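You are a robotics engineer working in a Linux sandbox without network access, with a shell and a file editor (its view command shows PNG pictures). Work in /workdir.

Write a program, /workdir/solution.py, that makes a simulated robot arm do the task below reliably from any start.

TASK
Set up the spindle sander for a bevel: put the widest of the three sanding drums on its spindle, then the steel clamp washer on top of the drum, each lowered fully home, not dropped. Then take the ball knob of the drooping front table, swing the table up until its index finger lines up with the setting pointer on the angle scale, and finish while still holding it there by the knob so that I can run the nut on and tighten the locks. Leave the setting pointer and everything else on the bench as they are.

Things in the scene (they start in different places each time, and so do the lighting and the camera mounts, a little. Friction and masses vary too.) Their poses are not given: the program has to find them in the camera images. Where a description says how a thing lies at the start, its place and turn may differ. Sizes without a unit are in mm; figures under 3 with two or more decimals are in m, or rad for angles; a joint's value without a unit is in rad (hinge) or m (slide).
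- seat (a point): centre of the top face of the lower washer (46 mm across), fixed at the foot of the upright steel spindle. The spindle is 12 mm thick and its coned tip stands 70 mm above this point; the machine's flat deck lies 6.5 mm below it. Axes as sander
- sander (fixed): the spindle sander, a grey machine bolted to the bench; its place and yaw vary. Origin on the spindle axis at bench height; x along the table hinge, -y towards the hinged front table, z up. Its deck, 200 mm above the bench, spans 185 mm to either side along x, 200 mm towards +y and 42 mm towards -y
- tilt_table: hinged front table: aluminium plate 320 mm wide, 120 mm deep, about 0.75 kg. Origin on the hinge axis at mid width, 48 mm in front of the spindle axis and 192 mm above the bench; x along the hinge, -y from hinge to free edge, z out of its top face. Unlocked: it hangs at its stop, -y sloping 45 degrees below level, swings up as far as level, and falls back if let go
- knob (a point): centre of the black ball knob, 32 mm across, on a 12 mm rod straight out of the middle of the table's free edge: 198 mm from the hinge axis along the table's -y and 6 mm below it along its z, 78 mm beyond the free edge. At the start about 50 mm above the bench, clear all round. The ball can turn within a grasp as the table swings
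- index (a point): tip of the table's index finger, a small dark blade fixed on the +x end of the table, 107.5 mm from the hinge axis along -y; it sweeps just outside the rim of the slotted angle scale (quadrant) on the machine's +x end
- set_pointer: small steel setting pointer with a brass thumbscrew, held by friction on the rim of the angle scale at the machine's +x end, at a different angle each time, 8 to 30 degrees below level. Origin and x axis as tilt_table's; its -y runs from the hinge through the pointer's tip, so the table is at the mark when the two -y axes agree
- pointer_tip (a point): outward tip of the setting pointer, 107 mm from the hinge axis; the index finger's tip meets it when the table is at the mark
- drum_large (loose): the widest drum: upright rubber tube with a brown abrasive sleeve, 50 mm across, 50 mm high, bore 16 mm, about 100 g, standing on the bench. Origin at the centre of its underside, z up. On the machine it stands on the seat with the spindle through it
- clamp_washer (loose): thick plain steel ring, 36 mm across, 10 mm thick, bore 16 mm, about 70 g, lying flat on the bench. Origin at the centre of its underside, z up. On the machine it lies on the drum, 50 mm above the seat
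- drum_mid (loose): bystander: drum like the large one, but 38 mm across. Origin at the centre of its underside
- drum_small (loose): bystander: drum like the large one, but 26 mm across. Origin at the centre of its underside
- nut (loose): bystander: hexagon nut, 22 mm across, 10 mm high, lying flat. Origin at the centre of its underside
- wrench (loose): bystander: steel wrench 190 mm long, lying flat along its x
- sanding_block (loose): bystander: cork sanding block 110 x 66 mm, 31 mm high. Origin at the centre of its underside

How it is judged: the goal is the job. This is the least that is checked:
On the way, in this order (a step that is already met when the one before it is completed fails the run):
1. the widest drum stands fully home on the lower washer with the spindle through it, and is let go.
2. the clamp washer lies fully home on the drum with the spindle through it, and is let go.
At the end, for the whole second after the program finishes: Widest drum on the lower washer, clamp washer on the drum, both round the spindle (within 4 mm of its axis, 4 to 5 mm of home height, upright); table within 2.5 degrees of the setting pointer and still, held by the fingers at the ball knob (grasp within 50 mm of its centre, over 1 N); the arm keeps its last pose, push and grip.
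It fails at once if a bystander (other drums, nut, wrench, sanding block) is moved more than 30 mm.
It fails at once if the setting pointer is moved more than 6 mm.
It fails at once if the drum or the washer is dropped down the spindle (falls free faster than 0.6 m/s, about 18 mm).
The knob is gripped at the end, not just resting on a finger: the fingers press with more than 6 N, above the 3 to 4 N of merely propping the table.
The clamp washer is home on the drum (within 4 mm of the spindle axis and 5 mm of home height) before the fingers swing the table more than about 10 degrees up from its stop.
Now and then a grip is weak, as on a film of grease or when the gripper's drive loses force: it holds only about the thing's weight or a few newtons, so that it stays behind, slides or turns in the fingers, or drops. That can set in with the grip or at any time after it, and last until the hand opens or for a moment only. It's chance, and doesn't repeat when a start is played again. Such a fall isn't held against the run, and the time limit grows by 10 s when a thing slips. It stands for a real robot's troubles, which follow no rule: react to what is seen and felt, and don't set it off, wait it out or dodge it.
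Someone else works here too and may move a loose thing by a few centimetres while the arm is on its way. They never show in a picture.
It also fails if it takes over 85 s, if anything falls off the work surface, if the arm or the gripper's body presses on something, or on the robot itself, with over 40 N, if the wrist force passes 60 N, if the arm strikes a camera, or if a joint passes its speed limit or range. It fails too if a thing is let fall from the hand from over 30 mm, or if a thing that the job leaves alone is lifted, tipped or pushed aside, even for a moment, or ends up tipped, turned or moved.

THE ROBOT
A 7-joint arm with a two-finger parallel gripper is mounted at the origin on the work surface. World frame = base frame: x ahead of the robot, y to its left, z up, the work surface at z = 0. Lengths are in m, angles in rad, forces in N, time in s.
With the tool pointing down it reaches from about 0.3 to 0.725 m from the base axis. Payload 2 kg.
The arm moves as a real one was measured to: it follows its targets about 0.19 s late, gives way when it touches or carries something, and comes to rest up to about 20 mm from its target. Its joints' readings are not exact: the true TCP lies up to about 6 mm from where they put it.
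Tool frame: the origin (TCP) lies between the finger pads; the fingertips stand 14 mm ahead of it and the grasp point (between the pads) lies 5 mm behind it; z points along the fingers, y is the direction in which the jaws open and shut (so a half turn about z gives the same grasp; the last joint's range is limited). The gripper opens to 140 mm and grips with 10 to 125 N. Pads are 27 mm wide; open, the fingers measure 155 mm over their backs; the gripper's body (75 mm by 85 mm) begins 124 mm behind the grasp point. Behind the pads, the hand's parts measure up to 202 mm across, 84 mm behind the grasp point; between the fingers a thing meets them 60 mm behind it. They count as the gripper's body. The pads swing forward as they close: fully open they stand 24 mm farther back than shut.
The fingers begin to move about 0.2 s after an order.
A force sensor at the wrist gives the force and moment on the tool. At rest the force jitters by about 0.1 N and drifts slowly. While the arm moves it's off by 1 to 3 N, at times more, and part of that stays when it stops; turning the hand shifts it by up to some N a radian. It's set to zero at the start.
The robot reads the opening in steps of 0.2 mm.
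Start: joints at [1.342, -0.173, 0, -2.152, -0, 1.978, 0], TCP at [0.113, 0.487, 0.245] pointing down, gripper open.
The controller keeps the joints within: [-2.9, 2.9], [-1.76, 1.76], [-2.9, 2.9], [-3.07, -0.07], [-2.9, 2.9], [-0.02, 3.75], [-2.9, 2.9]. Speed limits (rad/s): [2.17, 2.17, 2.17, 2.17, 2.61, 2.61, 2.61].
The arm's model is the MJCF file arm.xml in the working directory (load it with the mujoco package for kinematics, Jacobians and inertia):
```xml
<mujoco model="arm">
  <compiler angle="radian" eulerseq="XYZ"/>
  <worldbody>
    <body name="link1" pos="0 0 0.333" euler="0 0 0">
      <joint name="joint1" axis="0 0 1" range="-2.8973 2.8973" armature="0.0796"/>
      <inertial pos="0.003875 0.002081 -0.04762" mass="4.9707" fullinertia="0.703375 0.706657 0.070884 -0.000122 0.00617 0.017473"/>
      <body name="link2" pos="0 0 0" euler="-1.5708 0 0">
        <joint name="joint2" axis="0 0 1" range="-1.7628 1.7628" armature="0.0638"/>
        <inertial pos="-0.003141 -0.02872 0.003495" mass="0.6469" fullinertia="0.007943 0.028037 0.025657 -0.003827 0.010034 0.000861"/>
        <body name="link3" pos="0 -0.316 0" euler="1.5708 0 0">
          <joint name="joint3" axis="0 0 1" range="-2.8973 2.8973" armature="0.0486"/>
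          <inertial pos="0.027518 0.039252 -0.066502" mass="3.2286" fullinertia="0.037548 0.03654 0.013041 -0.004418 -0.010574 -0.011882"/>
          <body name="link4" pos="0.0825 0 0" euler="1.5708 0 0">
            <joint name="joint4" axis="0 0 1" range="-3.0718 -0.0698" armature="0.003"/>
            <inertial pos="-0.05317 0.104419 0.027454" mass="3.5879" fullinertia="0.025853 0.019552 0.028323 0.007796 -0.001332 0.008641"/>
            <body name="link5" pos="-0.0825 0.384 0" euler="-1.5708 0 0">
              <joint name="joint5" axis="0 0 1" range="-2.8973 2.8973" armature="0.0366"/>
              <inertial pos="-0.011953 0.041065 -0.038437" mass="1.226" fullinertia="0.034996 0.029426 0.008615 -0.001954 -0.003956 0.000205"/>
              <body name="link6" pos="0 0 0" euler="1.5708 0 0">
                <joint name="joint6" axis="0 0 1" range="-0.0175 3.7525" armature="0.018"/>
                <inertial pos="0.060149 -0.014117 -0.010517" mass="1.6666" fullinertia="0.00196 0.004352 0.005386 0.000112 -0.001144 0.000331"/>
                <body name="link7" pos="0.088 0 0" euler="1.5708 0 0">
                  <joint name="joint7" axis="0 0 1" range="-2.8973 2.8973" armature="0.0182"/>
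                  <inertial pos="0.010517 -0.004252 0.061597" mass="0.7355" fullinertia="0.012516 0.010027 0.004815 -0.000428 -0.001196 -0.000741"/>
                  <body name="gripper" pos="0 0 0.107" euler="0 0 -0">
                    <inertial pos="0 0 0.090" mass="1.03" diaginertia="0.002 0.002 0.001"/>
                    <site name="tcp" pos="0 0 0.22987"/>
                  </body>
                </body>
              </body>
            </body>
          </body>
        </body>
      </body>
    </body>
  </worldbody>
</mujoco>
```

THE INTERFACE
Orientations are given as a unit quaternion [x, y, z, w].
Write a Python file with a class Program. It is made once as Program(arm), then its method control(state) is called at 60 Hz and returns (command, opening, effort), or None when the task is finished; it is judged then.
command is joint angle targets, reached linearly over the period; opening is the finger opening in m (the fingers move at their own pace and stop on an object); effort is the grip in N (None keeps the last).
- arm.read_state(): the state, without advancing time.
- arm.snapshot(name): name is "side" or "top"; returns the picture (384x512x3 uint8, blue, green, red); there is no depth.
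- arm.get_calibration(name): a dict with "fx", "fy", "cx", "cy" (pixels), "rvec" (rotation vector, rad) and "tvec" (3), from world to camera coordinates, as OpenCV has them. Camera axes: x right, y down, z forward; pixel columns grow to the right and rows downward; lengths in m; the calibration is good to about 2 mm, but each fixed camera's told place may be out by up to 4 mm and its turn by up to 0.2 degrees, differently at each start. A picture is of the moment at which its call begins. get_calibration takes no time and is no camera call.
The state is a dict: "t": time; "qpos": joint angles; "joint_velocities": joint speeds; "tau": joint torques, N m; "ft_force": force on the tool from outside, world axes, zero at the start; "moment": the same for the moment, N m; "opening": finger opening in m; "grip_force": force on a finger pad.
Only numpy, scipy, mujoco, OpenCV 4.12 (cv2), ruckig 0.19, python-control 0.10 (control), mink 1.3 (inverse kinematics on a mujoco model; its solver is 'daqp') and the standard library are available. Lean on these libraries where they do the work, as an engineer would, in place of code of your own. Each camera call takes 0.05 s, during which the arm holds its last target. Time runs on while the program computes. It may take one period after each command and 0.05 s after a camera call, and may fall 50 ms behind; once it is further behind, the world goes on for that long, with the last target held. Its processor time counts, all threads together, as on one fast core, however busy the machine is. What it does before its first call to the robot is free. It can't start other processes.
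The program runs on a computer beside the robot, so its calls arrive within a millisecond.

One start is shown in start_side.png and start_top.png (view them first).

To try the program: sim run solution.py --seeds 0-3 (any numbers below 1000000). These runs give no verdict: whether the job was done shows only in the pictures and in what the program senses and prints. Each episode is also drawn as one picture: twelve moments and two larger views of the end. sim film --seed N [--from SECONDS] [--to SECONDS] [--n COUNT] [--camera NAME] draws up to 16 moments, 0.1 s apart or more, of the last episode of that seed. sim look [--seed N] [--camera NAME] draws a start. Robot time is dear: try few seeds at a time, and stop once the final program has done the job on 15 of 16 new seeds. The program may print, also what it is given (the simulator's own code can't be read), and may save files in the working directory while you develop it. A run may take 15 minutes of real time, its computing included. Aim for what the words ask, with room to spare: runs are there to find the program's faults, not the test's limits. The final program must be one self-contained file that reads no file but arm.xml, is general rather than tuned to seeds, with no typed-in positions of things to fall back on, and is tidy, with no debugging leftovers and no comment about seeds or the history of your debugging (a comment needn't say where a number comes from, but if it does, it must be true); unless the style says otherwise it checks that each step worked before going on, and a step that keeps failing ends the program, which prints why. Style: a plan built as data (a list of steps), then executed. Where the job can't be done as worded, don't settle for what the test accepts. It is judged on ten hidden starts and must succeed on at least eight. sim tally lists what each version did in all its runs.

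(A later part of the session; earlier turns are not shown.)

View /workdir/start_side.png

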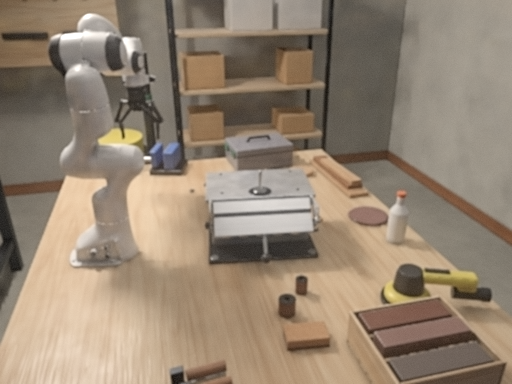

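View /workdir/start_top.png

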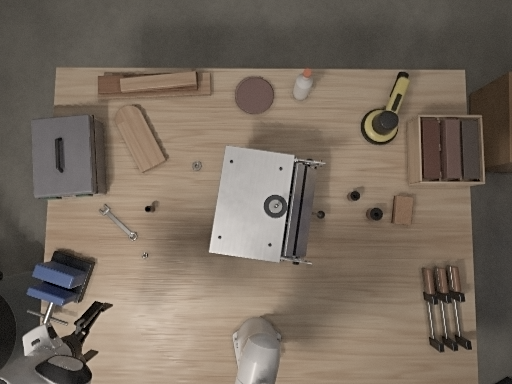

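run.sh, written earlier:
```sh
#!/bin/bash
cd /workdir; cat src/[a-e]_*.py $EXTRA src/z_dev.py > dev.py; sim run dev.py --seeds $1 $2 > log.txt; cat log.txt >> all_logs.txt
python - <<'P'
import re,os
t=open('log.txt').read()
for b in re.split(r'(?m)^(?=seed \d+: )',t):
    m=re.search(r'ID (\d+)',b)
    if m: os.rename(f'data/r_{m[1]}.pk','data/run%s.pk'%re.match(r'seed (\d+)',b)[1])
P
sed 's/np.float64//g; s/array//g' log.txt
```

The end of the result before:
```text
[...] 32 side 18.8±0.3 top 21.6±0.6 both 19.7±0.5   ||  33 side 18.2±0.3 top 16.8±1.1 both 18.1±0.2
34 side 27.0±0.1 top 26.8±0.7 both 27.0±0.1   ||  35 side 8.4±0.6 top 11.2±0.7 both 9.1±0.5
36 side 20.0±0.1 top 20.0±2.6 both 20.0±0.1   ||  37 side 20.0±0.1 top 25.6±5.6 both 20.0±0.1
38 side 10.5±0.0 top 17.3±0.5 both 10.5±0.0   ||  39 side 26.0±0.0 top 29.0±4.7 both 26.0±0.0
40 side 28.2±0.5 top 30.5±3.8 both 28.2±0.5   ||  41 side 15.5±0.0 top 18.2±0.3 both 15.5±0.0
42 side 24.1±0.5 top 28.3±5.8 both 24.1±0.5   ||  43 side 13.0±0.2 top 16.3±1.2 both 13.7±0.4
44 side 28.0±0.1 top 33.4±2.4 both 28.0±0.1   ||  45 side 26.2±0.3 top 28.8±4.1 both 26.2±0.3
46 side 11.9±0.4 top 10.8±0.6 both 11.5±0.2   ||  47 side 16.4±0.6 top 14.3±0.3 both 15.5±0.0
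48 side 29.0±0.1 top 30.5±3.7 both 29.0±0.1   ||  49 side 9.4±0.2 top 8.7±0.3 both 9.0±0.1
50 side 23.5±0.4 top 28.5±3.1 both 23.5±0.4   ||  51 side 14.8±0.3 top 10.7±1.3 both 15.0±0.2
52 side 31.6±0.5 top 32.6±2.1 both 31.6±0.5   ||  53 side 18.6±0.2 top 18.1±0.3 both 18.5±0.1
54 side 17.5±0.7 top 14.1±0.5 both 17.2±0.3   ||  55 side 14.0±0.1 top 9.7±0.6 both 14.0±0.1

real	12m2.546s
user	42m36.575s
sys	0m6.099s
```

```bash
cd /workdir; cat > q2.py <<'E'
from fit import *
A=[]
for k in map(int,sys.argv[1:]):
    s,cs,side,ct,top=get(k);l=[ll(P0[v],D[k][v]) for v in(0,1)];th=np.radians([summ(l[0]+l[1])[0]]);o=[]
    for v,(cam,im) in enumerate(((cs,side),(ct,top))):
        c=cam.project(arc(s,.186,.1,np.radians([20])))[0].round().astype(int)-[8,10] ;a=im[c[1]:c[1]+20,c[0]:c[0]+16];w=np.median(D[k][v][2],0)
        ref=np.median(a[:,-3:].reshape(-1,3) if v==0 else a[:3].reshape(-1,3),0);a=((a/ref-1)*(450 if v==0 else 250)+140).clip(0,255).astype('u1');a=cv2.resize(a,None,fx=12,fy=12,interpolation=cv2.INTER_CUBIC)
        f=lambda p:tuple(((cam.project(p)[0]-c+.5)*12).round().astype(int))
        cv2.line(a,f(arc(s,.191,.099,th)),f(arc(s,.2,.099,th)),(0,0,255))
        for t in(8,30): cv2.circle(a,f(arc(s,.195,.099,np.radians([t]))),2,(255,0,0))
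        o.append(a)
    o=np.hstack(o);cv2.putText(o,'%d %.1f'%(k,np.degrees(th[0])),(100,14),0,.5,(255,0,0),1);A.append(o)
cv2.imwrite('pics/a.png',np.vstack([np.hstack(A[i:i+4]) for i in range(0,len(A),4)]))
E
OMP_NUM_THREADS=1 python q2.py 11 14 19 25 8 23 52 17 22 15 12 18 38 55 51 26 3 13 54 35
```

View /workdir/pics/a.png

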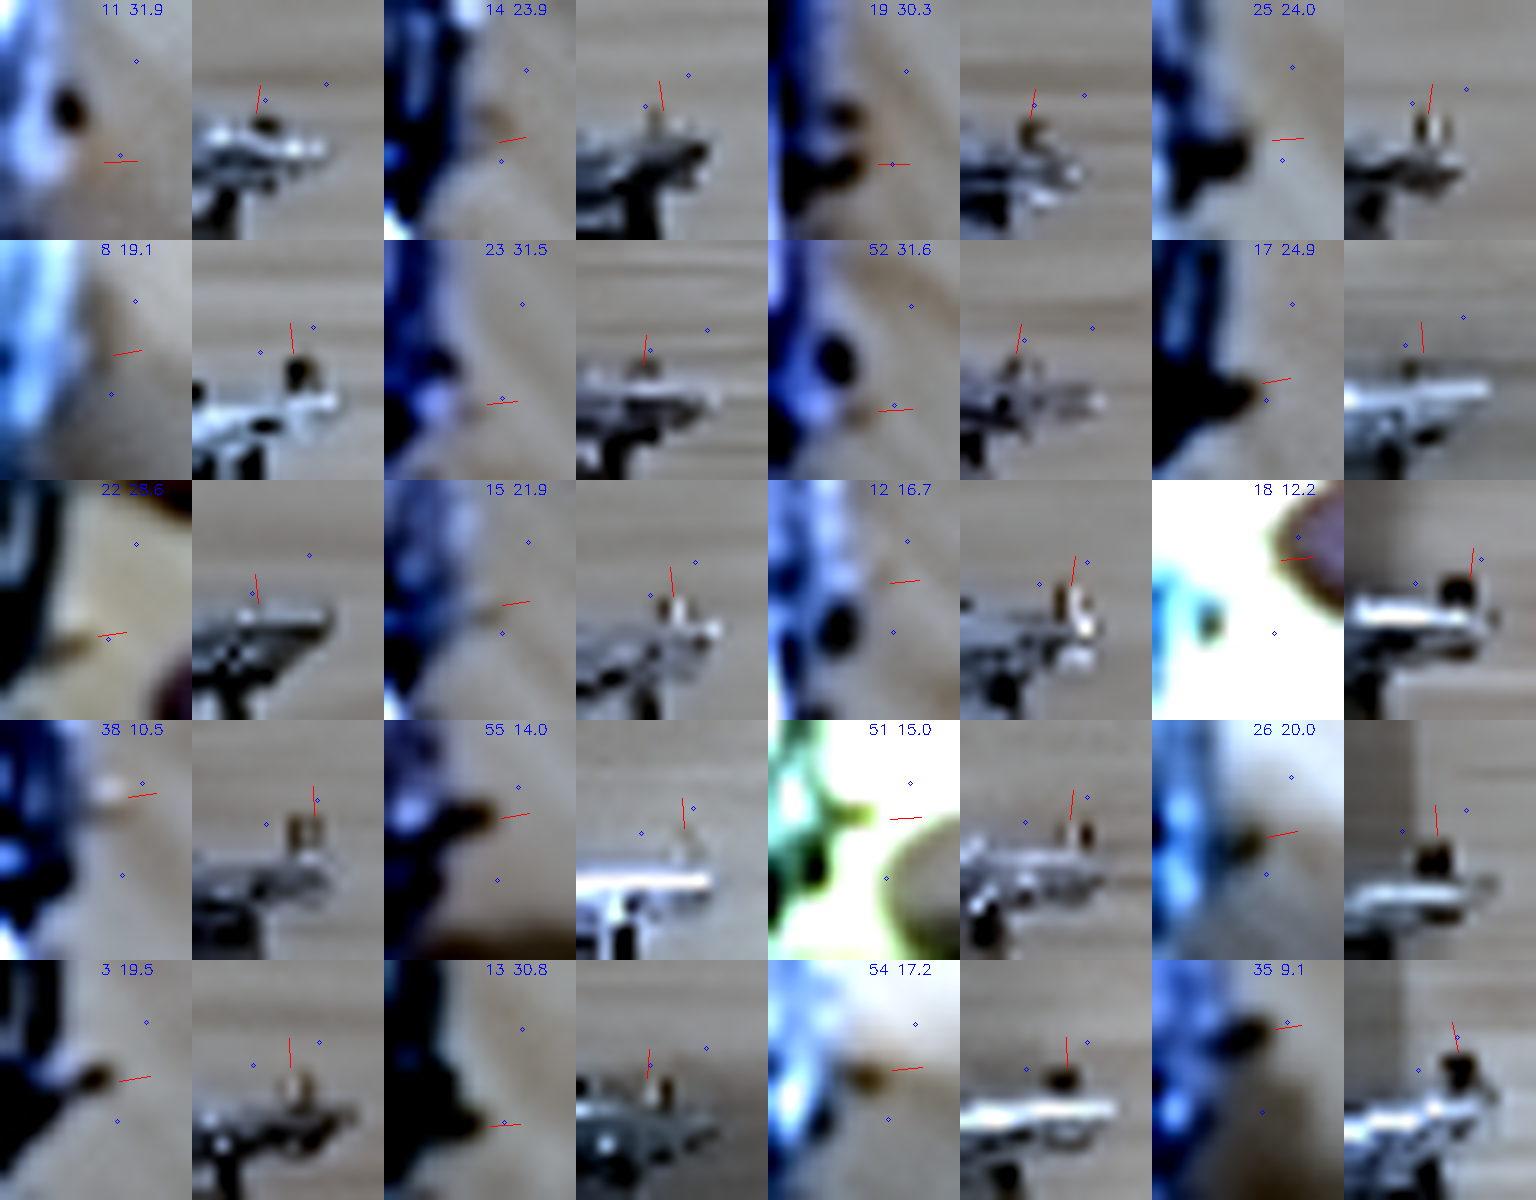

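```bash
cd /workdir; cat > x1.py <<'E'

def shade(self):
    r=self.robot;r.jaws=.14
    for p in([0,-.05,.33],[.13,-.14,.27],[.13,-.24,.27],[.11,-.33,.29],[.02,-.3,.29],[0,-.2,.15]):
        w=self.sander.world(p);az=np.arctan2(w[1],w[0]);tilt=np.clip((np.linalg.norm(w[:2])-.55)*2.5,0,.6)
        pose=np.r_[w,az,tilt]
        if p[1]==-.05: yield from self.travel(pose)
        else: yield from r.move(pose,FAST)
        yield from r.settle(.003,.4);self.picture('side',8);self.picture('top',2)
PLAN=[PLAN[0],Step('shade',shade)]
E
EXTRA=x1.py ./run.sh 8,11,14,15 | grep -v -e survey -e shade
cat > q3.py <<'E'
from fit import *
A=[]
for k in sys.argv[1:]:
    L=run(k);s=Sander(*L['job']['sander']);cam=Camera(L['cal']['side']);ims=[p[2].astype('f4') for p in L['pics'] if p[1]=='side'];align(cam,ims[0],s);o=[]
    for im in ims:
        th,sd=summ(ll(P0[0],prep(cam,im,s)))
        c=cam.project(arc(s,.186,.1,np.radians([20])))[0].round().astype(int)-[13,16] ;a=im[c[1]:c[1]+32,c[0]:c[0]+24]
        if not o: ref=np.median(a[:,-6:].reshape(-1,3),0)
        a=((a/ref-1)*250+160).clip(0,255).astype('u1');a=cv2.resize(a,None,fx=10,fy=10,interpolation=cv2.INTER_CUBIC);cv2.putText(a,'%s %.1f+-%.1f'%(k,th,sd),(90,14),0,.5,(255,0,0),1);o.append(a)
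    A.append(np.hstack(o))
cv2.imwrite('pics/a.png',np.vstack(A))
E
OMP_NUM_THREADS=1 python q3.py 8 11 14 15
```

View /workdir/pics/a.png

```text
seed 8: ran (12.83 s, 0.35 s of it while the program computed)
  peaks (forces smoothed over 0.04 s; joint_speed as a share of its limit): {'wrist_N': 5.86, 'joint_speed': 0.69}
  printed:
    ID 2645717
seed 11: ran (12.77 s, 0.24 s of it while the program computed)
  peaks (forces smoothed over 0.04 s; joint_speed as a share of its limit): {'wrist_N': 5.9, 'joint_speed': 0.68}
  printed:
    ID 2184831
seed 14: ran (12.51 s, 0.24 s of it while the program computed)
  peaks (forces smoothed over 0.04 s; joint_speed as a share of its limit): {'wrist_N': 5.89, 'joint_speed': 0.75}
  printed:
    ID 1478010
seed 15: ran (12.58 s, 0.18 s of it while the program computed)
  peaks (forces smoothed over 0.04 s; joint_speed as a share of its limit): {'wrist_N': 5.9, 'joint_speed': 0.75}
  printed:
    ID 1223338
seed 8 drawn, picture: /workdir/pics/film_64_8.png
seed 11 drawn, picture: /workdir/pics/film_64_11.png
seed 14 drawn, picture: /workdir/pics/film_64_14.png
seed 15 drawn, picture: /workdir/pics/film_64_15.png
4 run
```

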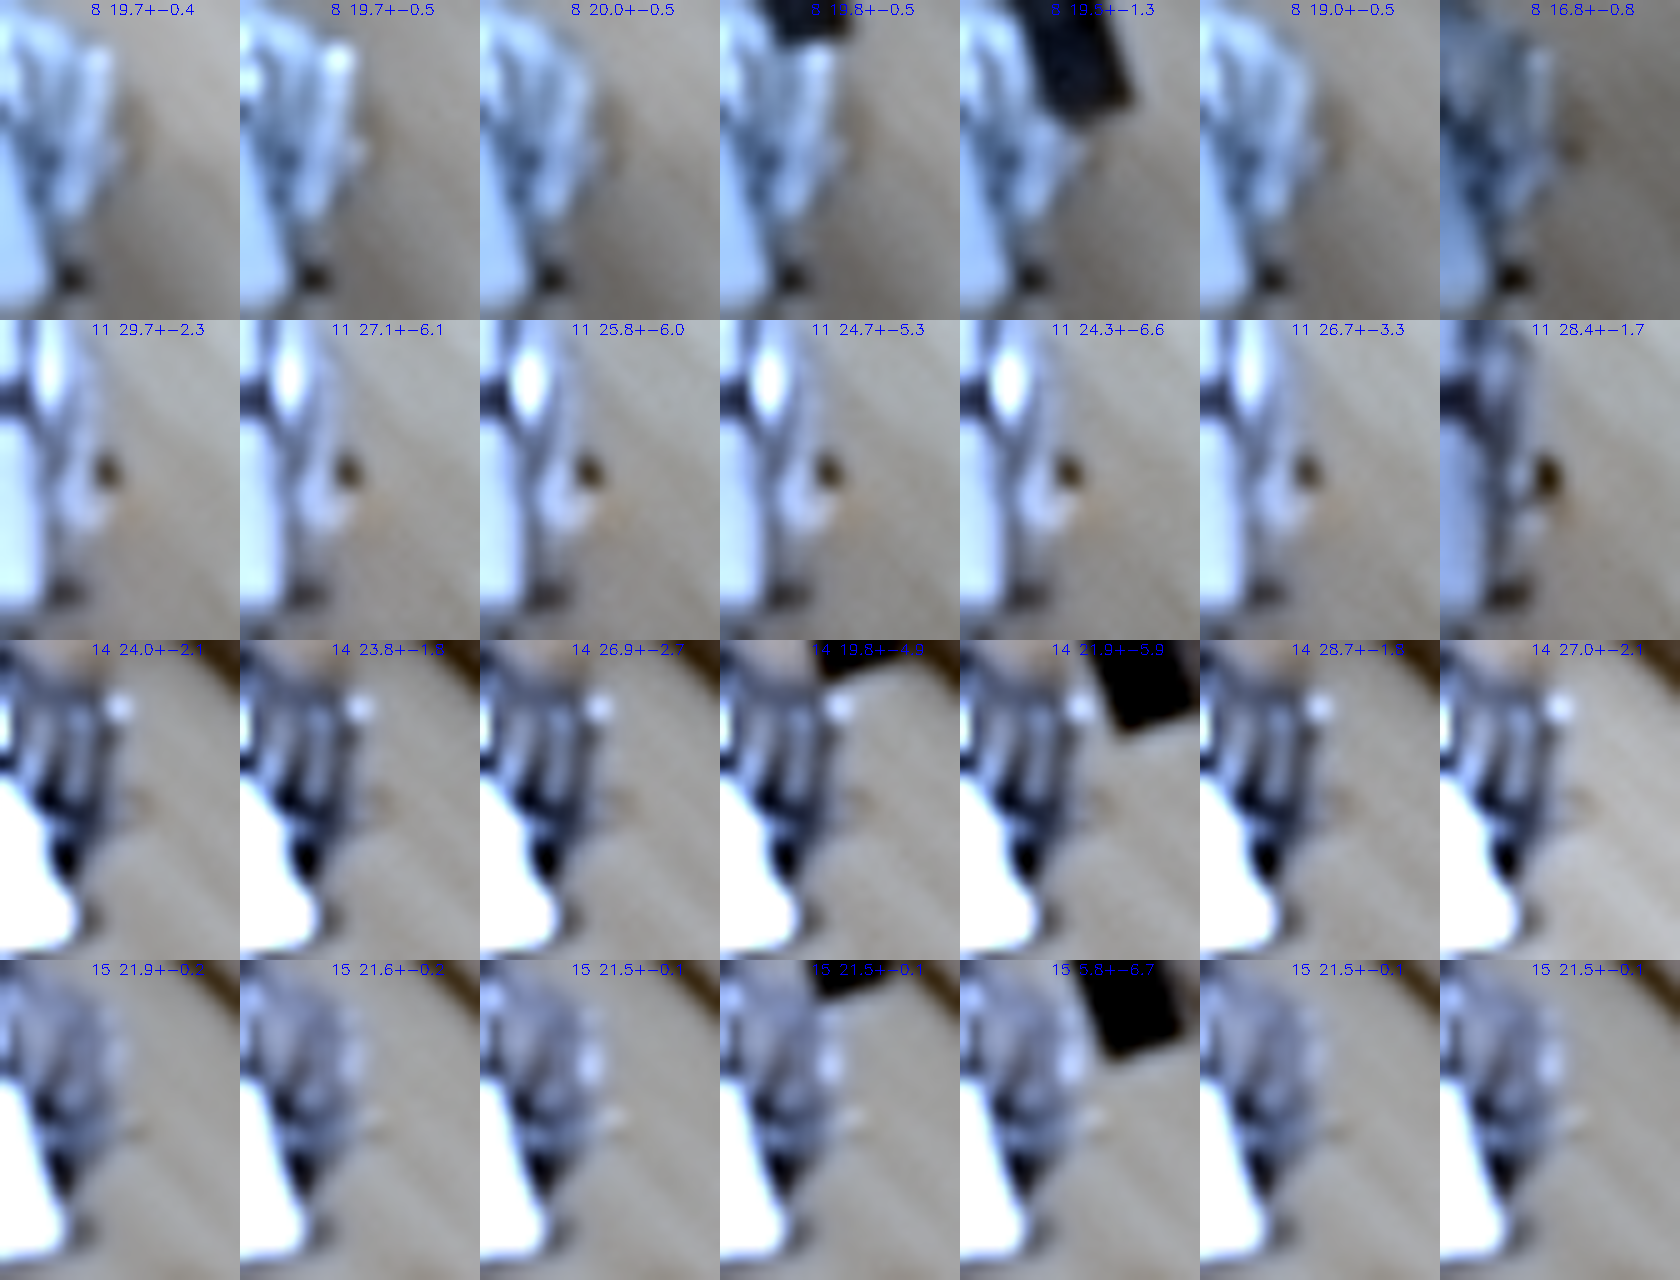

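```bash
cd /workdir; cat > gp2.py <<'E'
from gp import *
import gp,os
from scipy.optimize import minimize
from multiprocessing import Pool
from scipy.ndimage import gaussian_filter1d
def blob2(cam,s,px,C,sx,sr,psf):
    c=cam.project(C);J=(cam.project(C.mean(0)+s.axes.T*1e-3)-cam.project(C.mean(0))).T*1e3
    ax=J[:,0]/np.linalg.norm(J[:,0]);d=px[None]-c[:,None];u=d@ax/sx;v=d@[-ax[1],ax[0]]/sr
    return np.exp(-.5*(u*u+v*v)),u,v
def ll2(P,pr,ang=45):
    cam,s,px,Y,A2,C2=pr;n=len(px);d=outside(cam,s,px,P['xp'],P['rp'],P['zp']);cov=ndtr(-d/P['psf']);D2=A2+C2
    H,u,v=blob2(cam,s,px,arc(s,P['x'],P['r'],TH),P['sx'],P['sr'],0);B,bu,bv=blob2(cam,s,px,arc(s,P['xb'],P['rb'],TH),P['bx'],P['br'],0)
    T=np.stack([H,H*v,H*(v*v-1),H*u,B,B*bv],1);m,nb=T.shape[:2]
    Kn,ku,kv=blob2(cam,s,px,arc(s,P['kx'],P['ky'],np.radians([P['kth']-45+ang])),P['ksx'],P['ksr'],0);Kn=Kn[0]*(1-cov)
    Kw=np.exp(-np.sqrt(A2/P['wa']**2+C2/P['wc']**2));Kb=np.exp(-D2/2/P['bl']**2);Ka=np.outer(cov,cov)*(1+np.exp(-D2/2/P['al']**2))
    Kk=np.outer(Kn,Kn)*np.exp(-D2/2/P['kl']**2);Kr=np.outer(cov,cov)*np.exp(-D2/2/P['rl']**2);tot=0;e1=np.exp(-D2/2)
    for c,u in enumerate(('','1')):
        K=P['n'+u]**2*(np.eye(n)+e1*P['nc'+u])+P['w'+u]**2*Kw+P['b'+u]**2*Kb+P['a'+u]**2*Ka+P['k'+u]**2*Kk+P['rough'+u]**2*Kr+.001
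        L=np.linalg.cholesky(K);Z=solve_triangular(L,np.c_[Y[:,c],T.reshape(-1,n).T],lower=True,check_finite=False);y=Z[:,0];F=Z[:,1:].T.reshape(m,nb,n)
        r=y-F[:,0]*P['m'+u]-F[:,4]*P['mb'+u];F=F*np.array([P[k+u] for k in('s','g','cv','gx','bd','bg')])[:,None]
        lam,V=np.linalg.eigh(F@F.transpose(0,2,1));b=((F@r[...,None])*V).sum(1);rr=(r*r).sum(1)
        sc=np.exp(np.linspace(-1.6,2.4,15))[:,None];A=lam+sc[...,None]
        l=-.5*(rr-(b*b/A).sum(2))/sc-.5*np.log(A).sum(2)-.5*(n-nb)*np.log(sc)-np.log(np.diag(L)).sum()-.5*(np.log(sc)/.7)**2
        tot=tot+logsumexp(l,0)
    t=np.degrees(TH);W=np.exp(-.5*((t[:,None]-t)/P['sig'])**2);W/=W[m//2].sum();mx=tot.max();p=np.exp(tot-mx)
    return np.log(W@p+.03*p.mean())+mx
def mk(p):
    c=Camera.__new__(Camera);c.__dict__.update(p[0]);return (c,Sander(*p[1]),*p[2:])
D=[[mk(p) for p in d] for d in pickle.load(open('data/prep.pk','rb'))]
LIN=dict(LIN,mb=.03,mb1=.02)
if os.path.exists('data/hyp2.pk'): P0=pickle.load(open('data/hyp2.pk','rb'))
else:
    P0=pickle.load(open('data/hyp.pk','rb'))
    for p in P0: del p['ad'],p['ks'];p.update(ksx=1.4,ksr=1.8,kl=2,rl=p['psf'],mb=0,mb1=-.04,bg=.03,bg1=.02)
    P0[0].update(r=.0995,x=.184,sx=1.4,sr=1.2,xb=.176,rb=.101,bx=1.2,br=1.5,cv=.03,cv1=.01,gx=.06,gx1=.02,sig=.5)
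    P0[1].update(r=.0995,sx=.9,sr=.95,bx=.7,br=1.,s=.4,g=.4,cv=.3,cv1=.05,gx=.1,gx1=.03,s1=.12,g1=.08,sig=1.5,wa=40,xb=.177,rb=.104)
names=[(v,k) for v in(0,1) for k in P0[0]]
def un(x):
    P=[dict(p) for p in P0]
    for (v,k),a in zip(names,x): P[v][k]=P0[v][k]+a*LIN[k] if k in LIN else P0[v][k]*np.exp(.3*a)
    return P
def L(a): return np.array([ll2(a[1],d[a[0]]) for d in D])
t_=np.degrees(TH);PR=np.log(ndtr((t_-8)/.25)*ndtr((30-t_)/.25)+1e-6)
tot=lambda a,b:-logsumexp(a+b+PR,1).sum()
def fg(x):
    P=un(x);jobs=[(0,P[0]),(1,P[1])]+[(v,un(x+1e-3*e)[v]) for (v,k),e in zip(names,np.eye(len(x)))]
    R=pool.map(L,jobs,1);f=tot(R[0],R[1]);g=np.array([(tot(r,R[1-v])-f)/1e-3 for (v,k),r in zip(names,R[2:])])
    return (f+.2*x@x)/50,(g+.4*x)/50
if __name__=='__main__':
    if len(sys.argv)>1:
      with Pool(4) as pool:
        r=minimize(fg,np.zeros(len(names)),jac=True,method='L-BFGS-B',bounds=[(-9,9)]*len(names),options=dict(maxiter=int(sys.argv[1]),maxcor=40));P0=un(r.x);print(r.fun*50);pickle.dump(P0,open('data/hyp2.pk','wb'))
    for k in P0[0]: print('%s %.4g/%.4g;'%(k,P0[0][k],P0[1][k]),end=' ')
    A,B=L((0,P0[0])),L((1,P0[1]));print();md=lambda l:(t_[l.argmax()],summ(l)[1])
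    for k in range(len(D)): print('%2d side %.1f±%.1f top %.1f±%.1f both %.1f±%.1f'%(k,*md(A[k]),*md(B[k]),*summ(A[k]+B[k])),end='\n' if k%2 else '   ||  ')
E
time OMP_NUM_THREADS=1 OPENBLAS_NUM_THREADS=1 python gp2.py 70
```

```text
-122620.78696827602
r 0.099/0.09757; x 0.1849/0.1858; sx 1.223/0.7968; sr 1.156/0.5135; psf 1.922/1.715; xp 0.1731/0.1731; rp 0.1019/0.1041; zp 0.2028/0.1935; xb 0.1779/0.1799; rb 0.1008/0.09689; ky 0.07958/0.08087; kx 0.1797/0.1837; kth 42.33/38.34; n 0.001046/0.004921; w 0.01562/0.04282; wa 22.9/123.3; wc 11.3/2.939; b 0.05204/0.03395; bl 2.809/4.152; a 0.2105/0.3435; al 2.558/3.376; k 0.6228/1.043; m -0.1601/-0.25; s 0.1263/0.5605; g 0.08635/0.4565; bd 0.1092/0.2228; rough 0.03807/0.2397; n1 0.0008577/0.002001; w1 0.007342/0.01324; b1 0.02303/0.01523; a1 0.09947/0.1444; k1 0.2338/0.3164; m1 0.05878/0.128; s1 0.04312/0.1397; g1 0.03227/0.1399; bd1 0.04356/0.07045; rough1 0.01409/0.06486; nc 0.4781/1.082; nc1 1.371/0.9391; ksx 1.823/0.7357; ksr 2.379/0.4406; kl 2.004/1.466; rl 1.05/0.6357; mb -0.07626/0.01259; mb1 0.03018/0.002598; bg 0.09612/0.03101; bg1 0.02488/0.02273; bx 1.519/0.6951; br 1.12/1.571; cv 0.03711/0.7424; cv1 0.01369/0.2198; gx 0.05517/0.2729; gx1 0.02255/0.08001; sig 0.6217/1.82; 
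 0 side 30.5±2.7 top 35.0±3.9 both 30.9±1.2   ||   1 side 12.5±2.2 top 14.5±2.6 both 13.0±0.9
 2 side 24.0±2.0 top 24.5±2.6 both 24.2±0.8   ||   3 side 20.5±1.8 top 18.0±2.5 both 20.2±0.7
 4 side 14.5±2.1 top 18.5±2.5 both 15.5±1.1   ||   5 side 16.5±1.9 top 16.0±2.5 both 16.4±0.7
 6 side 22.0±1.9 top 22.5±2.8 both 22.1±0.8   ||   7 side 28.5±2.4 top 20.5±2.6 both 25.5±4.0
 8 side 18.0±1.8 top 14.5±2.6 both 17.3±0.9   ||   9 side 30.0±2.5 top 28.0±2.8 both 30.0±0.7
10 side 12.5±2.2 top 13.0±2.9 both 12.4±0.8   ||  11 side 30.5±3.9 top 26.0±2.7 both 27.3±1.8
12 side 14.5±2.0 top 12.0±2.8 both 14.1±0.9   ||  13 side 29.5±2.5 top 22.5±3.2 both 29.0±1.5
14 side 20.5±1.9 top 23.0±2.8 both 20.9±0.8   ||  15 side 21.0±2.0 top 20.0±2.4 both 20.8±0.8
16 side 25.0±2.0 top 28.0±2.8 both 25.2±0.8   ||  17 side 26.0±2.1 top 26.0±2.8 both 26.2±0.7
18 side 11.5±2.3 top 14.5±2.6 both 12.5±1.0   ||  19 side 33.0±3.2 top 26.5±2.7 both 29.1±1.2
20 side 9.0±2.5 top 10.5±2.9 both 9.2±0.7   ||  21 side 30.5±2.6 top 30.0±3.0 both 30.4±0.6
22 side 29.5±2.5 top 29.5±3.2 both 29.5±0.9   ||  23 side 29.5±3.0 top 29.0±2.9 both 29.5±1.0
24 side 20.5±1.8 top 21.0±2.5 both 20.5±0.6   ||  25 side 19.5±3.3 top 20.0±2.4 both 19.6±1.0
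26 side 19.5±1.8 top 21.0±2.5 both 19.9±0.7   ||  27 side 28.0±2.3 top 24.0±2.6 both 27.3±1.1
28 side 19.5±1.8 top 19.5±2.4 both 19.6±0.6   ||  29 side 9.5±2.4 top 8.0±3.1 both 9.4±0.7
30 side 26.5±2.1 top 27.5±3.0 both 26.7±0.7   ||  31 side 7.5±2.7 top 6.0±3.3 both 7.2±0.7
32 side 19.5±1.8 top 17.5±2.5 both 19.2±0.8   ||  33 side 16.5±1.9 top 16.0±2.5 both 16.6±0.8
34 side 25.0±2.0 top 25.5±3.0 both 25.0±0.7   ||  35 side 10.5±2.4 top 6.5±3.2 both 9.7±1.0
36 side 18.5±1.8 top 19.5±2.5 both 18.6±0.6   ||  37 side 16.5±2.0 top 17.0±2.5 both 16.7±0.8
38 side 9.5±2.4 top 10.5±2.9 both 9.6±0.6   ||  39 side 25.0±2.0 top 25.5±2.7 both 25.3±0.7
40 side 28.5±2.4 top 29.5±3.0 both 28.6±0.8   ||  41 side 15.5±1.9 top 15.0±2.6 both 15.3±0.6
42 side 25.5±2.3 top 31.0±3.2 both 27.0±1.8   ||  43 side 13.0±2.1 top 15.0±2.7 both 13.3±0.8
44 side 27.5±2.3 top 26.0±2.7 both 27.5±0.7   ||  45 side 26.5±2.2 top 24.0±2.6 both 26.0±0.8
46 side 11.0±2.3 top 13.5±2.7 both 11.1±0.7   ||  47 side 17.0±1.9 top 14.5±2.6 both 16.6±0.8
48 side 30.0±2.5 top 26.5±2.7 both 29.5±0.9   ||  49 side 9.5±2.4 top 10.0±2.9 both 9.6±0.6
50 side 22.5±2.0 top 22.5±2.5 both 22.7±0.9   ||  51 side 13.5±2.0 top 8.5±3.1 both 12.6±1.9
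52 side 31.0±2.9 top 27.0±2.8 both 29.8±1.1   ||  53 side 16.5±1.8 top 17.0±2.5 both 16.7±0.7
54 side 17.5±1.9 top 16.5±2.5 both 17.5±0.7   ||  55 side 13.0±2.1 top 12.0±2.7 both 12.9±0.7

real	11m23.522s
user	43m56.706s
sys	0m44.544s
```

```bash
cd /workdir; sed -i 's/from fit import/from gp2 import/; s/ll(P0/ll2(P0/; s/l\[0\]+l\[1\]/l[0]+l[1]+PR/; s/450 if/300 if/; s/+140)/+170)/' q2.py; OMP_NUM_THREADS=1 python q2.py 37 25 14 31 34 7 42 51 11 19 33 53 28 1 8 12 13 36 55 5
cat > q4.py <<'E'
from gp2 import *
for k in sys.argv[1:]:
    L=run(k);s=Sander(*L['job']['sander']);cam=Camera(L['cal']['side']);ims=[p[2].astype('f4') for p in L['pics'] if p[1]=='side'];align(cam,ims[0],s)
    an=[45,30,24,18,12,8,18] if k=='5' else [45]*9
    print(k,[float(t_[(ll2(P0[0],prep(cam,im,s),a)+PR).argmax()]) for im,a in zip(ims,an)],[float(t_[(PR+ll2(P0[1],prep(Camera(L['cal']['top']),p[2].astype('f4'),s))).argmax()]) for p in L['pics'] if p[1]=='top'])
E
OMP_NUM_THREADS=1 python q4.py 5 8 11 14 15
```

View /workdir/pics/a.png

```text
5 [16.5, 17.0, 10.0, 29.999999999999996, 19.5, 14.999999999999998, 27.0] [16.0, 16.0, 16.0, 16.0, 16.5, 17.5, 17.5, 16.0, 15.5, 14.999999999999998, 16.0]
8 [17.5, 16.5, 18.5, 17.5, 17.5, 17.0, 17.5] [14.500000000000002, 14.500000000000002, 14.500000000000002, 14.500000000000002, 14.500000000000002, 14.500000000000002, 14.500000000000002, 14.500000000000002]
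11 [28.500000000000004, 29.000000000000004, 25.0, 29.000000000000004, 22.0, 21.5, 29.000000000000004] [26.0, 26.0, 26.5, 26.5, 26.0, 26.0, 26.0, 27.5]
14 [20.5, 21.0, 20.5, 20.5, 21.0, 21.0, 20.5] [23.5, 23.0, 21.0, 23.0, 20.5, 23.0, 23.0, 22.5]
15 [20.5, 21.5, 21.0, 21.0, 21.5, 20.0, 20.5] [20.0, 20.0, 20.0, 19.5, 18.0, 20.0, 20.0, 20.0]
```

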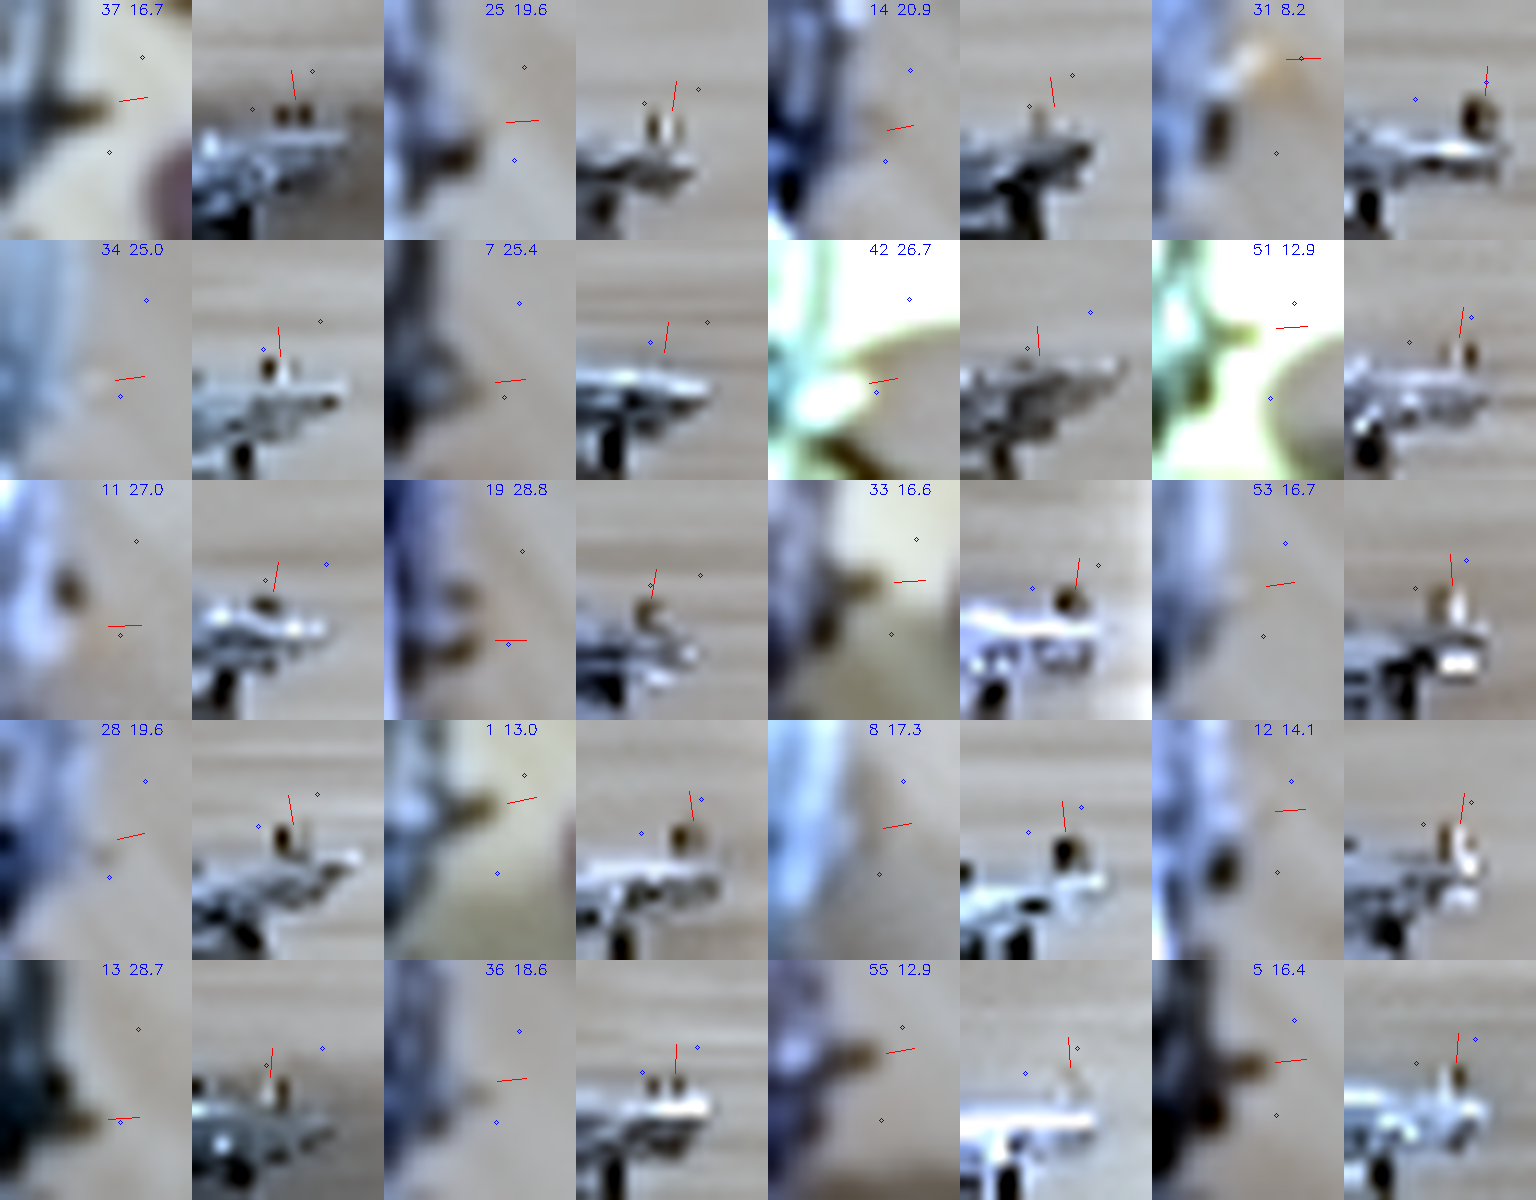

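```bash
cd /workdir; python - <<'E'
import pickle
P=pickle.load(open('data/hyp2.pk','rb'))
f=lambda *v:'('+', '.join('%.3g'%x if abs(x)<.09 or abs(x)>.21 else '%.4g'%x for x in v)+')'
g=lambda *v:'('+', '.join('%.2g'%x if abs(x)<10 else '%d'%round(x) for x in v)+')'
def look(n,p):
    ch=lambda u:"Shades(noise=%s, grain=%.2g, shadow=%.2g, scale=%s, lock=%.2g,\n                   means=%s, spreads=%s)"%(g(p['n'+u],p['n'+u]*p['nc'+u]**.5),p['w'+u],p['b'+u],g(p['a'+u],p['rough'+u]),p['k'+u],g(p['m'+u],p['mb'+u]),g(*[p[k+u] for k in('s','g','cv','gx','bd','bg')]))
    return f'''{n} = PointerLook(
    screw=({p['x']:.4f}, {p['r']:.4f}, {p['sx']:.2f}, {p['sr']:.2f}), body=({p['xb']:.4f}, {p['rb']:.4f}, {p['bx']:.2f}, {p['br']:.2f}),
    lock=({p['kx']:.4f}, {p['ky']:.4f}, {p['ksx']:.2f}, {p['ksr']:.2f}), lock_angle={p['kth']:.1f}, scale=({p['xp']:.4f}, {p['rp']:.4f}, {p['zp']:.4f}), blur={p['psf']:.2f},
    grain_lengths={g(p['wa'],p['wc'])}, lengths=({p['bl']:.2f}, {p['al']:.2f}, {p['rl']:.2f}, {p['kl']:.2f}), error={p['sig']:.2f},
    shades=[{ch('').replace(chr(10)+' '*19,chr(10)+' '*19)},
            {ch('1')}])
'''
open('src/c_pointer.py','w').write('''# ---------------------------------------------------------------- the pointer and the table's angle

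# The pointer is two or three pixels across and often nearly the colour of the bench, so every
# angle is weighed by how well "thumbscrew and body here, over wood grain, shadows, the scale and
# its lock knob" explains the pixels (a Gaussian process). The figures of the two looks below are
# a maximum-likelihood fit to pictures of the machine.
ANGLES = np.radians(np.arange(3, 36.01, 0.25))
POINTER_RANGE = np.radians([8, 30])


@dataclass(frozen=True)
class Shades:
    """Strength of each thing in one colour channel, relative to the bench's colour."""
    noise: tuple        # per pixel, and shared by neighbours
    grain: float
    shadow: float
    scale: tuple        # smooth and rough shading of the angle scale
    lock: float
    means: tuple        # screw, body
    spreads: tuple      # screw: even, across, banded, along; body: even, across


@dataclass(frozen=True)
class PointerLook:
    screw: tuple        # blobs: x, distance from the hinge, then pixel sizes along x and across
    body: tuple
    lock: tuple
    lock_angle: float   # degrees below level, with the table at its stop
    scale: tuple        # outer face x, rim radius, top z
    blur: float         # pixels, as are the lengths
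    grain_lengths: tuple
    lengths: tuple      # of shadows, smooth and rough shading of the scale, and the lock's shading
    error: float        # degrees, from placing the machine in the picture
    shades: list        # brightness; red less blue


'''+look('FROM_SIDE',P[0])+look('FROM_TOP',P[1])+'''

def scale_arc(sander, x, radius, angles):
    angles = np.atleast_1d(angles)
    return sander.world(HINGE + np.c_[np.full(len(angles), x), -radius * np.cos(angles), -radius * np.sin(angles)])


def beyond_scale(camera, sander, pixels, x, radius, top):
    """How many pixels each pixel lies outside the outline of the angle scale."""
    corners = [[x, -0.045, top], [x, HINGE[1] - radius, top], [x - 0.05, -0.045, top], [x - 0.05, -0.045, 0.1]]
    solid = np.vstack([scale_arc(sander, x, radius, np.radians(np.arange(0, 56, 5))), sander.world(corners)])
    sides = ConvexHull(camera.project(solid)).equations
    return (pixels @ sides[:, :2].T + sides[:, 2]).max(1)


def weigh_pointer(camera, image, sander, look):
    """Log-likelihood of each of ANGLES, from a picture with the table at its stop."""
    track = scale_arc(sander, 0.186, 0.1, ANGLES)
    middle = track[len(track) // 2]
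    pixels = (np.round(camera.project(middle)) + grid(spread(16, 1), spread(16, 1), [0])[:, :2]).astype(int)
    beyond = beyond_scale(camera, sander, pixels, 0.175, 0.103, 0.198)
    used = (cdist(pixels, camera.project(track)).min(1) < 4.5) & (beyond > -1)
    pixels, colours = pixels[used], image[pixels[used, 1], pixels[used, 0]].astype(float)
    colours /= np.median(colours[beyond[used] > 2], axis=0)
    channels = (colours.mean(1) - 1, colours[:, 2] - colours[:, 0])

    def picture_axes(point, direction):
        along = camera.project(point + 0.001 * direction) - camera.project(point)
        return np.array([along, [-along[1], along[0]]]).T / np.linalg.norm(along)

    def blob(x, radius, length, width, angles=ANGLES):
        offsets = pixels - camera.project(scale_arc(sander, x, radius, angles))[:, None]
        u, v = np.moveaxis(offsets @ picture_axes(middle, sander.axes[:, 0]) / [length, width], -1, 0)
        return np.exp(-(u * u + v * v) / 2), u, v

    (screw, u, v), (body, _, w) = blob(*look.screw), blob(*look.body)
    shapes = np.stack([screw, screw * v, screw * (v * v - 1), screw * u, body, body * w], axis=1)
    scale = ndtr(-beyond_scale(camera, sander, pixels, *look.scale) / look.blur)
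    lock = blob(*look.lock, np.radians(look.lock_angle))[0][0] * (1 - scale)
    behind = camera.position + (middle - camera.position) * camera.position[2] / (camera.position[2] - middle[2])
    in_grain = pixels @ picture_axes(behind, np.array([0, 1, 0])) / look.grain_lengths
    near, shadow, smooth, rough, on_lock = (np.exp(-cdist(pixels, pixels, "sqeuclidean") / 2 / length ** 2)
                                            for length in (1, *look.lengths))
    total = 0
    for values, s in zip(channels, look.shades):
        clutter = (0.001 + s.noise[0] ** 2 * np.eye(len(pixels)) + s.noise[1] ** 2 * near
                   + s.grain ** 2 * np.exp(-cdist(in_grain, in_grain)) + s.shadow ** 2 * shadow
                   + np.outer(scale, scale) * (s.scale[0] ** 2 * (1 + smooth) + s.scale[1] ** 2 * rough)
                   + np.outer(lock, lock) * s.lock ** 2 * on_lock)
        whiten = np.linalg.inv(np.linalg.cholesky(clutter)).T
        rest = (values - s.means[0] * screw - s.means[1] * body) @ whiten
        free = (shapes * np.array(s.spreads)[:, None]) @ whiten
        strength, modes = np.linalg.eigh(free @ free.transpose(0, 2, 1))
        explained = ((free @ rest[..., None]) * modes).sum(1) ** 2
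        level = np.exp(np.linspace(-1.6, 2.4, 15))[:, None]     # the clutter's strength varies by scene
        variance = strength + level[..., None]
        misfit = (((rest ** 2).sum(1) - (explained / variance).sum(2)) / level + np.log(variance).sum(2)
                  + (len(pixels) - len(s.spreads)) * np.log(level) + (np.log(level) / 0.7) ** 2)
        total = total + logsumexp(-misfit / 2, axis=0)
    chance = np.exp(total - total.max())
    width = np.radians(look.error) / (ANGLES[1] - ANGLES[0])
    return np.log(gaussian_filter1d(chance, width, mode="constant") + 0.03 * chance.mean())


def pointer_angle(weights):
    """The angle most likely to be within two degrees of the pointer, and how likely that is."""
    chance = np.exp(weights - weights.max()) * (abs(ANGLES - POINTER_RANGE.mean()) <= np.ptp(POINTER_RANGE) / 2 + 1e-6)
    near = (abs(ANGLES[:, None] - ANGLES) <= np.radians(2.01)) * chance / chance.sum()
    best = near[near.sum(1).argmax()]
    return best @ ANGLES / best.sum(), best.sum()


def slot_places(camera, image, sander, xs, angle):
    """Table y at which the dark slot shows, at each x, if the table is taken to be at this angle."""
    step = 0.0005
    ys = SLOT_Y + spread(0.022, step)
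    points = sander.on_table(grid(xs, ys, [TABLE_FACE]), angle).reshape(len(xs), -1, 3)
    profile = cv2.GaussianBlur(camera.sample(image.mean(2), points, cv2.INTER_CUBIC), (0, 0), 4, sigmaY=1.5)
    darkest = profile[:, 5:-5].argmin(1) + 5
    a, b, c = (profile[np.arange(len(xs)), darkest + i] for i in (-1, 0, 1))
    return ys[darkest] + step / 2 * np.clip((a - c) / (a - 2 * b + c + 1e-9), -1, 1)


def align_side(camera, image, sander):
    """Shift the side camera's image centre so that the slot and the dark ring show where they should."""
    xs, out, shifts = np.linspace(-0.14, 0.14, 57), compass(60), spread(0.014, 0.00025)
    out = out[abs(out[:, 0]) > 0.8]
    centres = grid(shifts, [0], [DECK_Z])[:, None]
    for _ in range(3):
        slot = np.polyval(np.polyfit(xs, slot_places(camera, image, sander, xs, STOP_ANGLE), 1), 0.17)
        seen, told = camera.project(sander.on_table(grid([0.17], [slot, SLOT_Y], [TABLE_FACE])))
        camera.centre[1] += seen[1] - told[1]
        deck, ring = (camera.sample(image.mean(2), sander.world(centres + (THROAT_RADIUS + r) * out),
                                    cv2.INTER_CUBIC).mean(1) for r in (0.007, -0.007))
        seen, told = camera.project(sander.world(grid([shifts[(deck - ring).argmax()], 0], [0], [DECK_Z])))
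        camera.centre[0] += seen[0] - told[0]


def table_angle(camera, image, at_stop, sander, guess):
    """The table's angle, from how far its slot has moved at the end that the hand does not hide."""
    xs = np.linspace(-0.15, -0.07, 24)
    slot = np.median(slot_places(camera, at_stop, sander, xs, STOP_ANGLE))

    def row(y, angle):
        return camera.project(sander.on_table([xs.mean(), y, TABLE_FACE], angle))[1]

    seen = row(np.median(slot_places(camera, image, sander, xs, guess)), guess)
    angles = np.linspace(-0.1, STOP_ANGLE + 0.1, 40)
    return np.interp(seen, [row(slot, angle) for angle in angles], angles)


''')
s=open('src/a_head.py').read()
s=s.replace("from scipy.ndimage import map_coordinates\n","from scipy.ndimage import gaussian_filter1d, map_coordinates\n").replace("from scipy.spatial.transform import Rotation\n","from scipy.spatial import ConvexHull\nfrom scipy.spatial.distance import cdist\nfrom scipy.spatial.transform import Rotation\nfrom scipy.special import logsumexp, ndtr\n")
open('src/a_head.py','w').write(s)
E
sed -n 36,56p src/c_pointer.py
cat > e5.py <<'E'
from lib import *
S=pickle.load(open('data/S.pk','rb'));o=[]
for k in S:
    d=pickle.load(open(f'data/g{k}.pkl','rb'));s=Sander(*S[k]);side=np.mean(d['side'],0).astype('f4');cs=Camera(d['side_cal']);t0=time.time();align_side(cs,side,s)
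    a,p=pointer_angle(weigh_pointer(cs,side,s,FROM_SIDE)+weigh_pointer(Camera(d['top_cal']),np.mean(d['top'],0).astype('f4'),s,FROM_TOP));o.append('%d:%.1f(%.2f)'%(k,np.degrees(a),p))
print(*o,time.time()-t0)
L=run(5);s=Sander(*L['job']['sander']);cam=Camera(L['cal']['side']);ims=[p[2].astype('f4') for p in L['pics'] if p[1]=='side'];align_side(cam,ims[0],s)
print([(a,np.degrees(table_angle(cam,im,ims[0],s,np.radians(a))).round(1)) for im,a in zip(ims,[45,30,24,18,12,8,18])])
E
OMP_NUM_THREADS=1 python e5.py
```

```text

FROM_SIDE = PointerLook(
    screw=(0.1849, 0.0990, 1.22, 1.16), body=(0.1779, 0.1008, 1.52, 1.12),
    lock=(0.1797, 0.0796, 1.82, 2.38), lock_angle=42.3, scale=(0.1731, 0.1019, 0.2028), blur=1.92,
    grain_lengths=(23, 11), lengths=(2.81, 2.56, 1.05, 2.00), error=0.62,
    shades=[Shades(noise=(0.001, 0.00072), grain=0.016, shadow=0.052, scale=(0.21, 0.038), lock=0.62,
                   means=(-0.16, -0.076), spreads=(0.13, 0.086, 0.037, 0.055, 0.11, 0.096)),
            Shades(noise=(0.00086, 0.001), grain=0.0073, shadow=0.023, scale=(0.099, 0.014), lock=0.23,
                   means=(0.059, 0.03), spreads=(0.043, 0.032, 0.014, 0.023, 0.044, 0.025))])
FROM_TOP = PointerLook(
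    screw=(0.1858, 0.0976, 0.80, 0.51), body=(0.1799, 0.0969, 0.70, 1.57),
    lock=(0.1837, 0.0809, 0.74, 0.44), lock_angle=38.3, scale=(0.1731, 0.1041, 0.1935), blur=1.72,
    grain_lengths=(123, 2.9), lengths=(4.15, 3.38, 0.64, 1.47), error=1.82,
    shades=[Shades(noise=(0.0049, 0.0051), grain=0.043, shadow=0.034, scale=(0.34, 0.24), lock=1,
                   means=(-0.25, 0.013), spreads=(0.56, 0.46, 0.74, 0.27, 0.22, 0.031)),
            Shades(noise=(0.002, 0.0019), grain=0.013, shadow=0.015, scale=(0.14, 0.065), lock=0.32,
                   means=(0.13, 0.0026), spreads=(0.14, 0.14, 0.22, 0.08, 0.07, 0.023))])


def scale_arc(sander, x, radius, angles):
    angles = np.atleast_1d(angles)
0:29.5(1.00) 1:13.0(0.99) 2:24.2(0.99) 3:20.2(0.99) 4:15.4(0.96) 5:16.4(1.00) 6:22.1(0.99) 7:28.0(0.65) 8:17.3(0.99) 9:29.6(1.00) 10:12.3(0.99) 11:27.2(0.82) 12:14.1(0.98) 13:29.0(0.96) 14:20.9(0.99) 15:20.8(0.98) 16:25.2(0.99) 17:26.2(1.00) 18:12.4(0.98) 19:28.9(0.99) 20:9.2(1.00) 21:29.7(1.00) 22:29.1(1.00) 23:29.1(1.00) 24:20.5(1.00) 25:19.5(0.96) 26:19.9(1.00) 27:27.4(0.97) 28:19.6(1.00) 29:9.4(1.00) 30:26.7(1.00) 31:8.2(1.00) 32:19.2(0.99) 33:16.6(0.99) 34:25.1(1.00) 35:9.8(1.00) 36:18.6(1.00) 37:16.6(0.97) 38:9.6(1.00) 39:25.3(1.00) 40:28.5(1.00) 41:15.2(1.00) 42:26.8(0.93) 43:13.2(0.99) 44:27.5(1.00) 45:26.0(0.99) 46:11.1(0.99) 47:16.6(0.99) 48:29.4(0.99) 49:9.5(1.00) 50:22.7(0.99) 51:13.1(0.93) 52:29.2(0.99) 53:16.8(1.00) 54:17.5(0.99) 55:12.9(1.00) 0.06151223182678223
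[(45, np.float64(45.0)), (30, np.float64(30.7)), (24, np.float64(24.4)), (18, np.float64(18.5)), (12, np.float64(12.7)), (8, np.float64(8.9)), (18, np.float64(18.3))]
```

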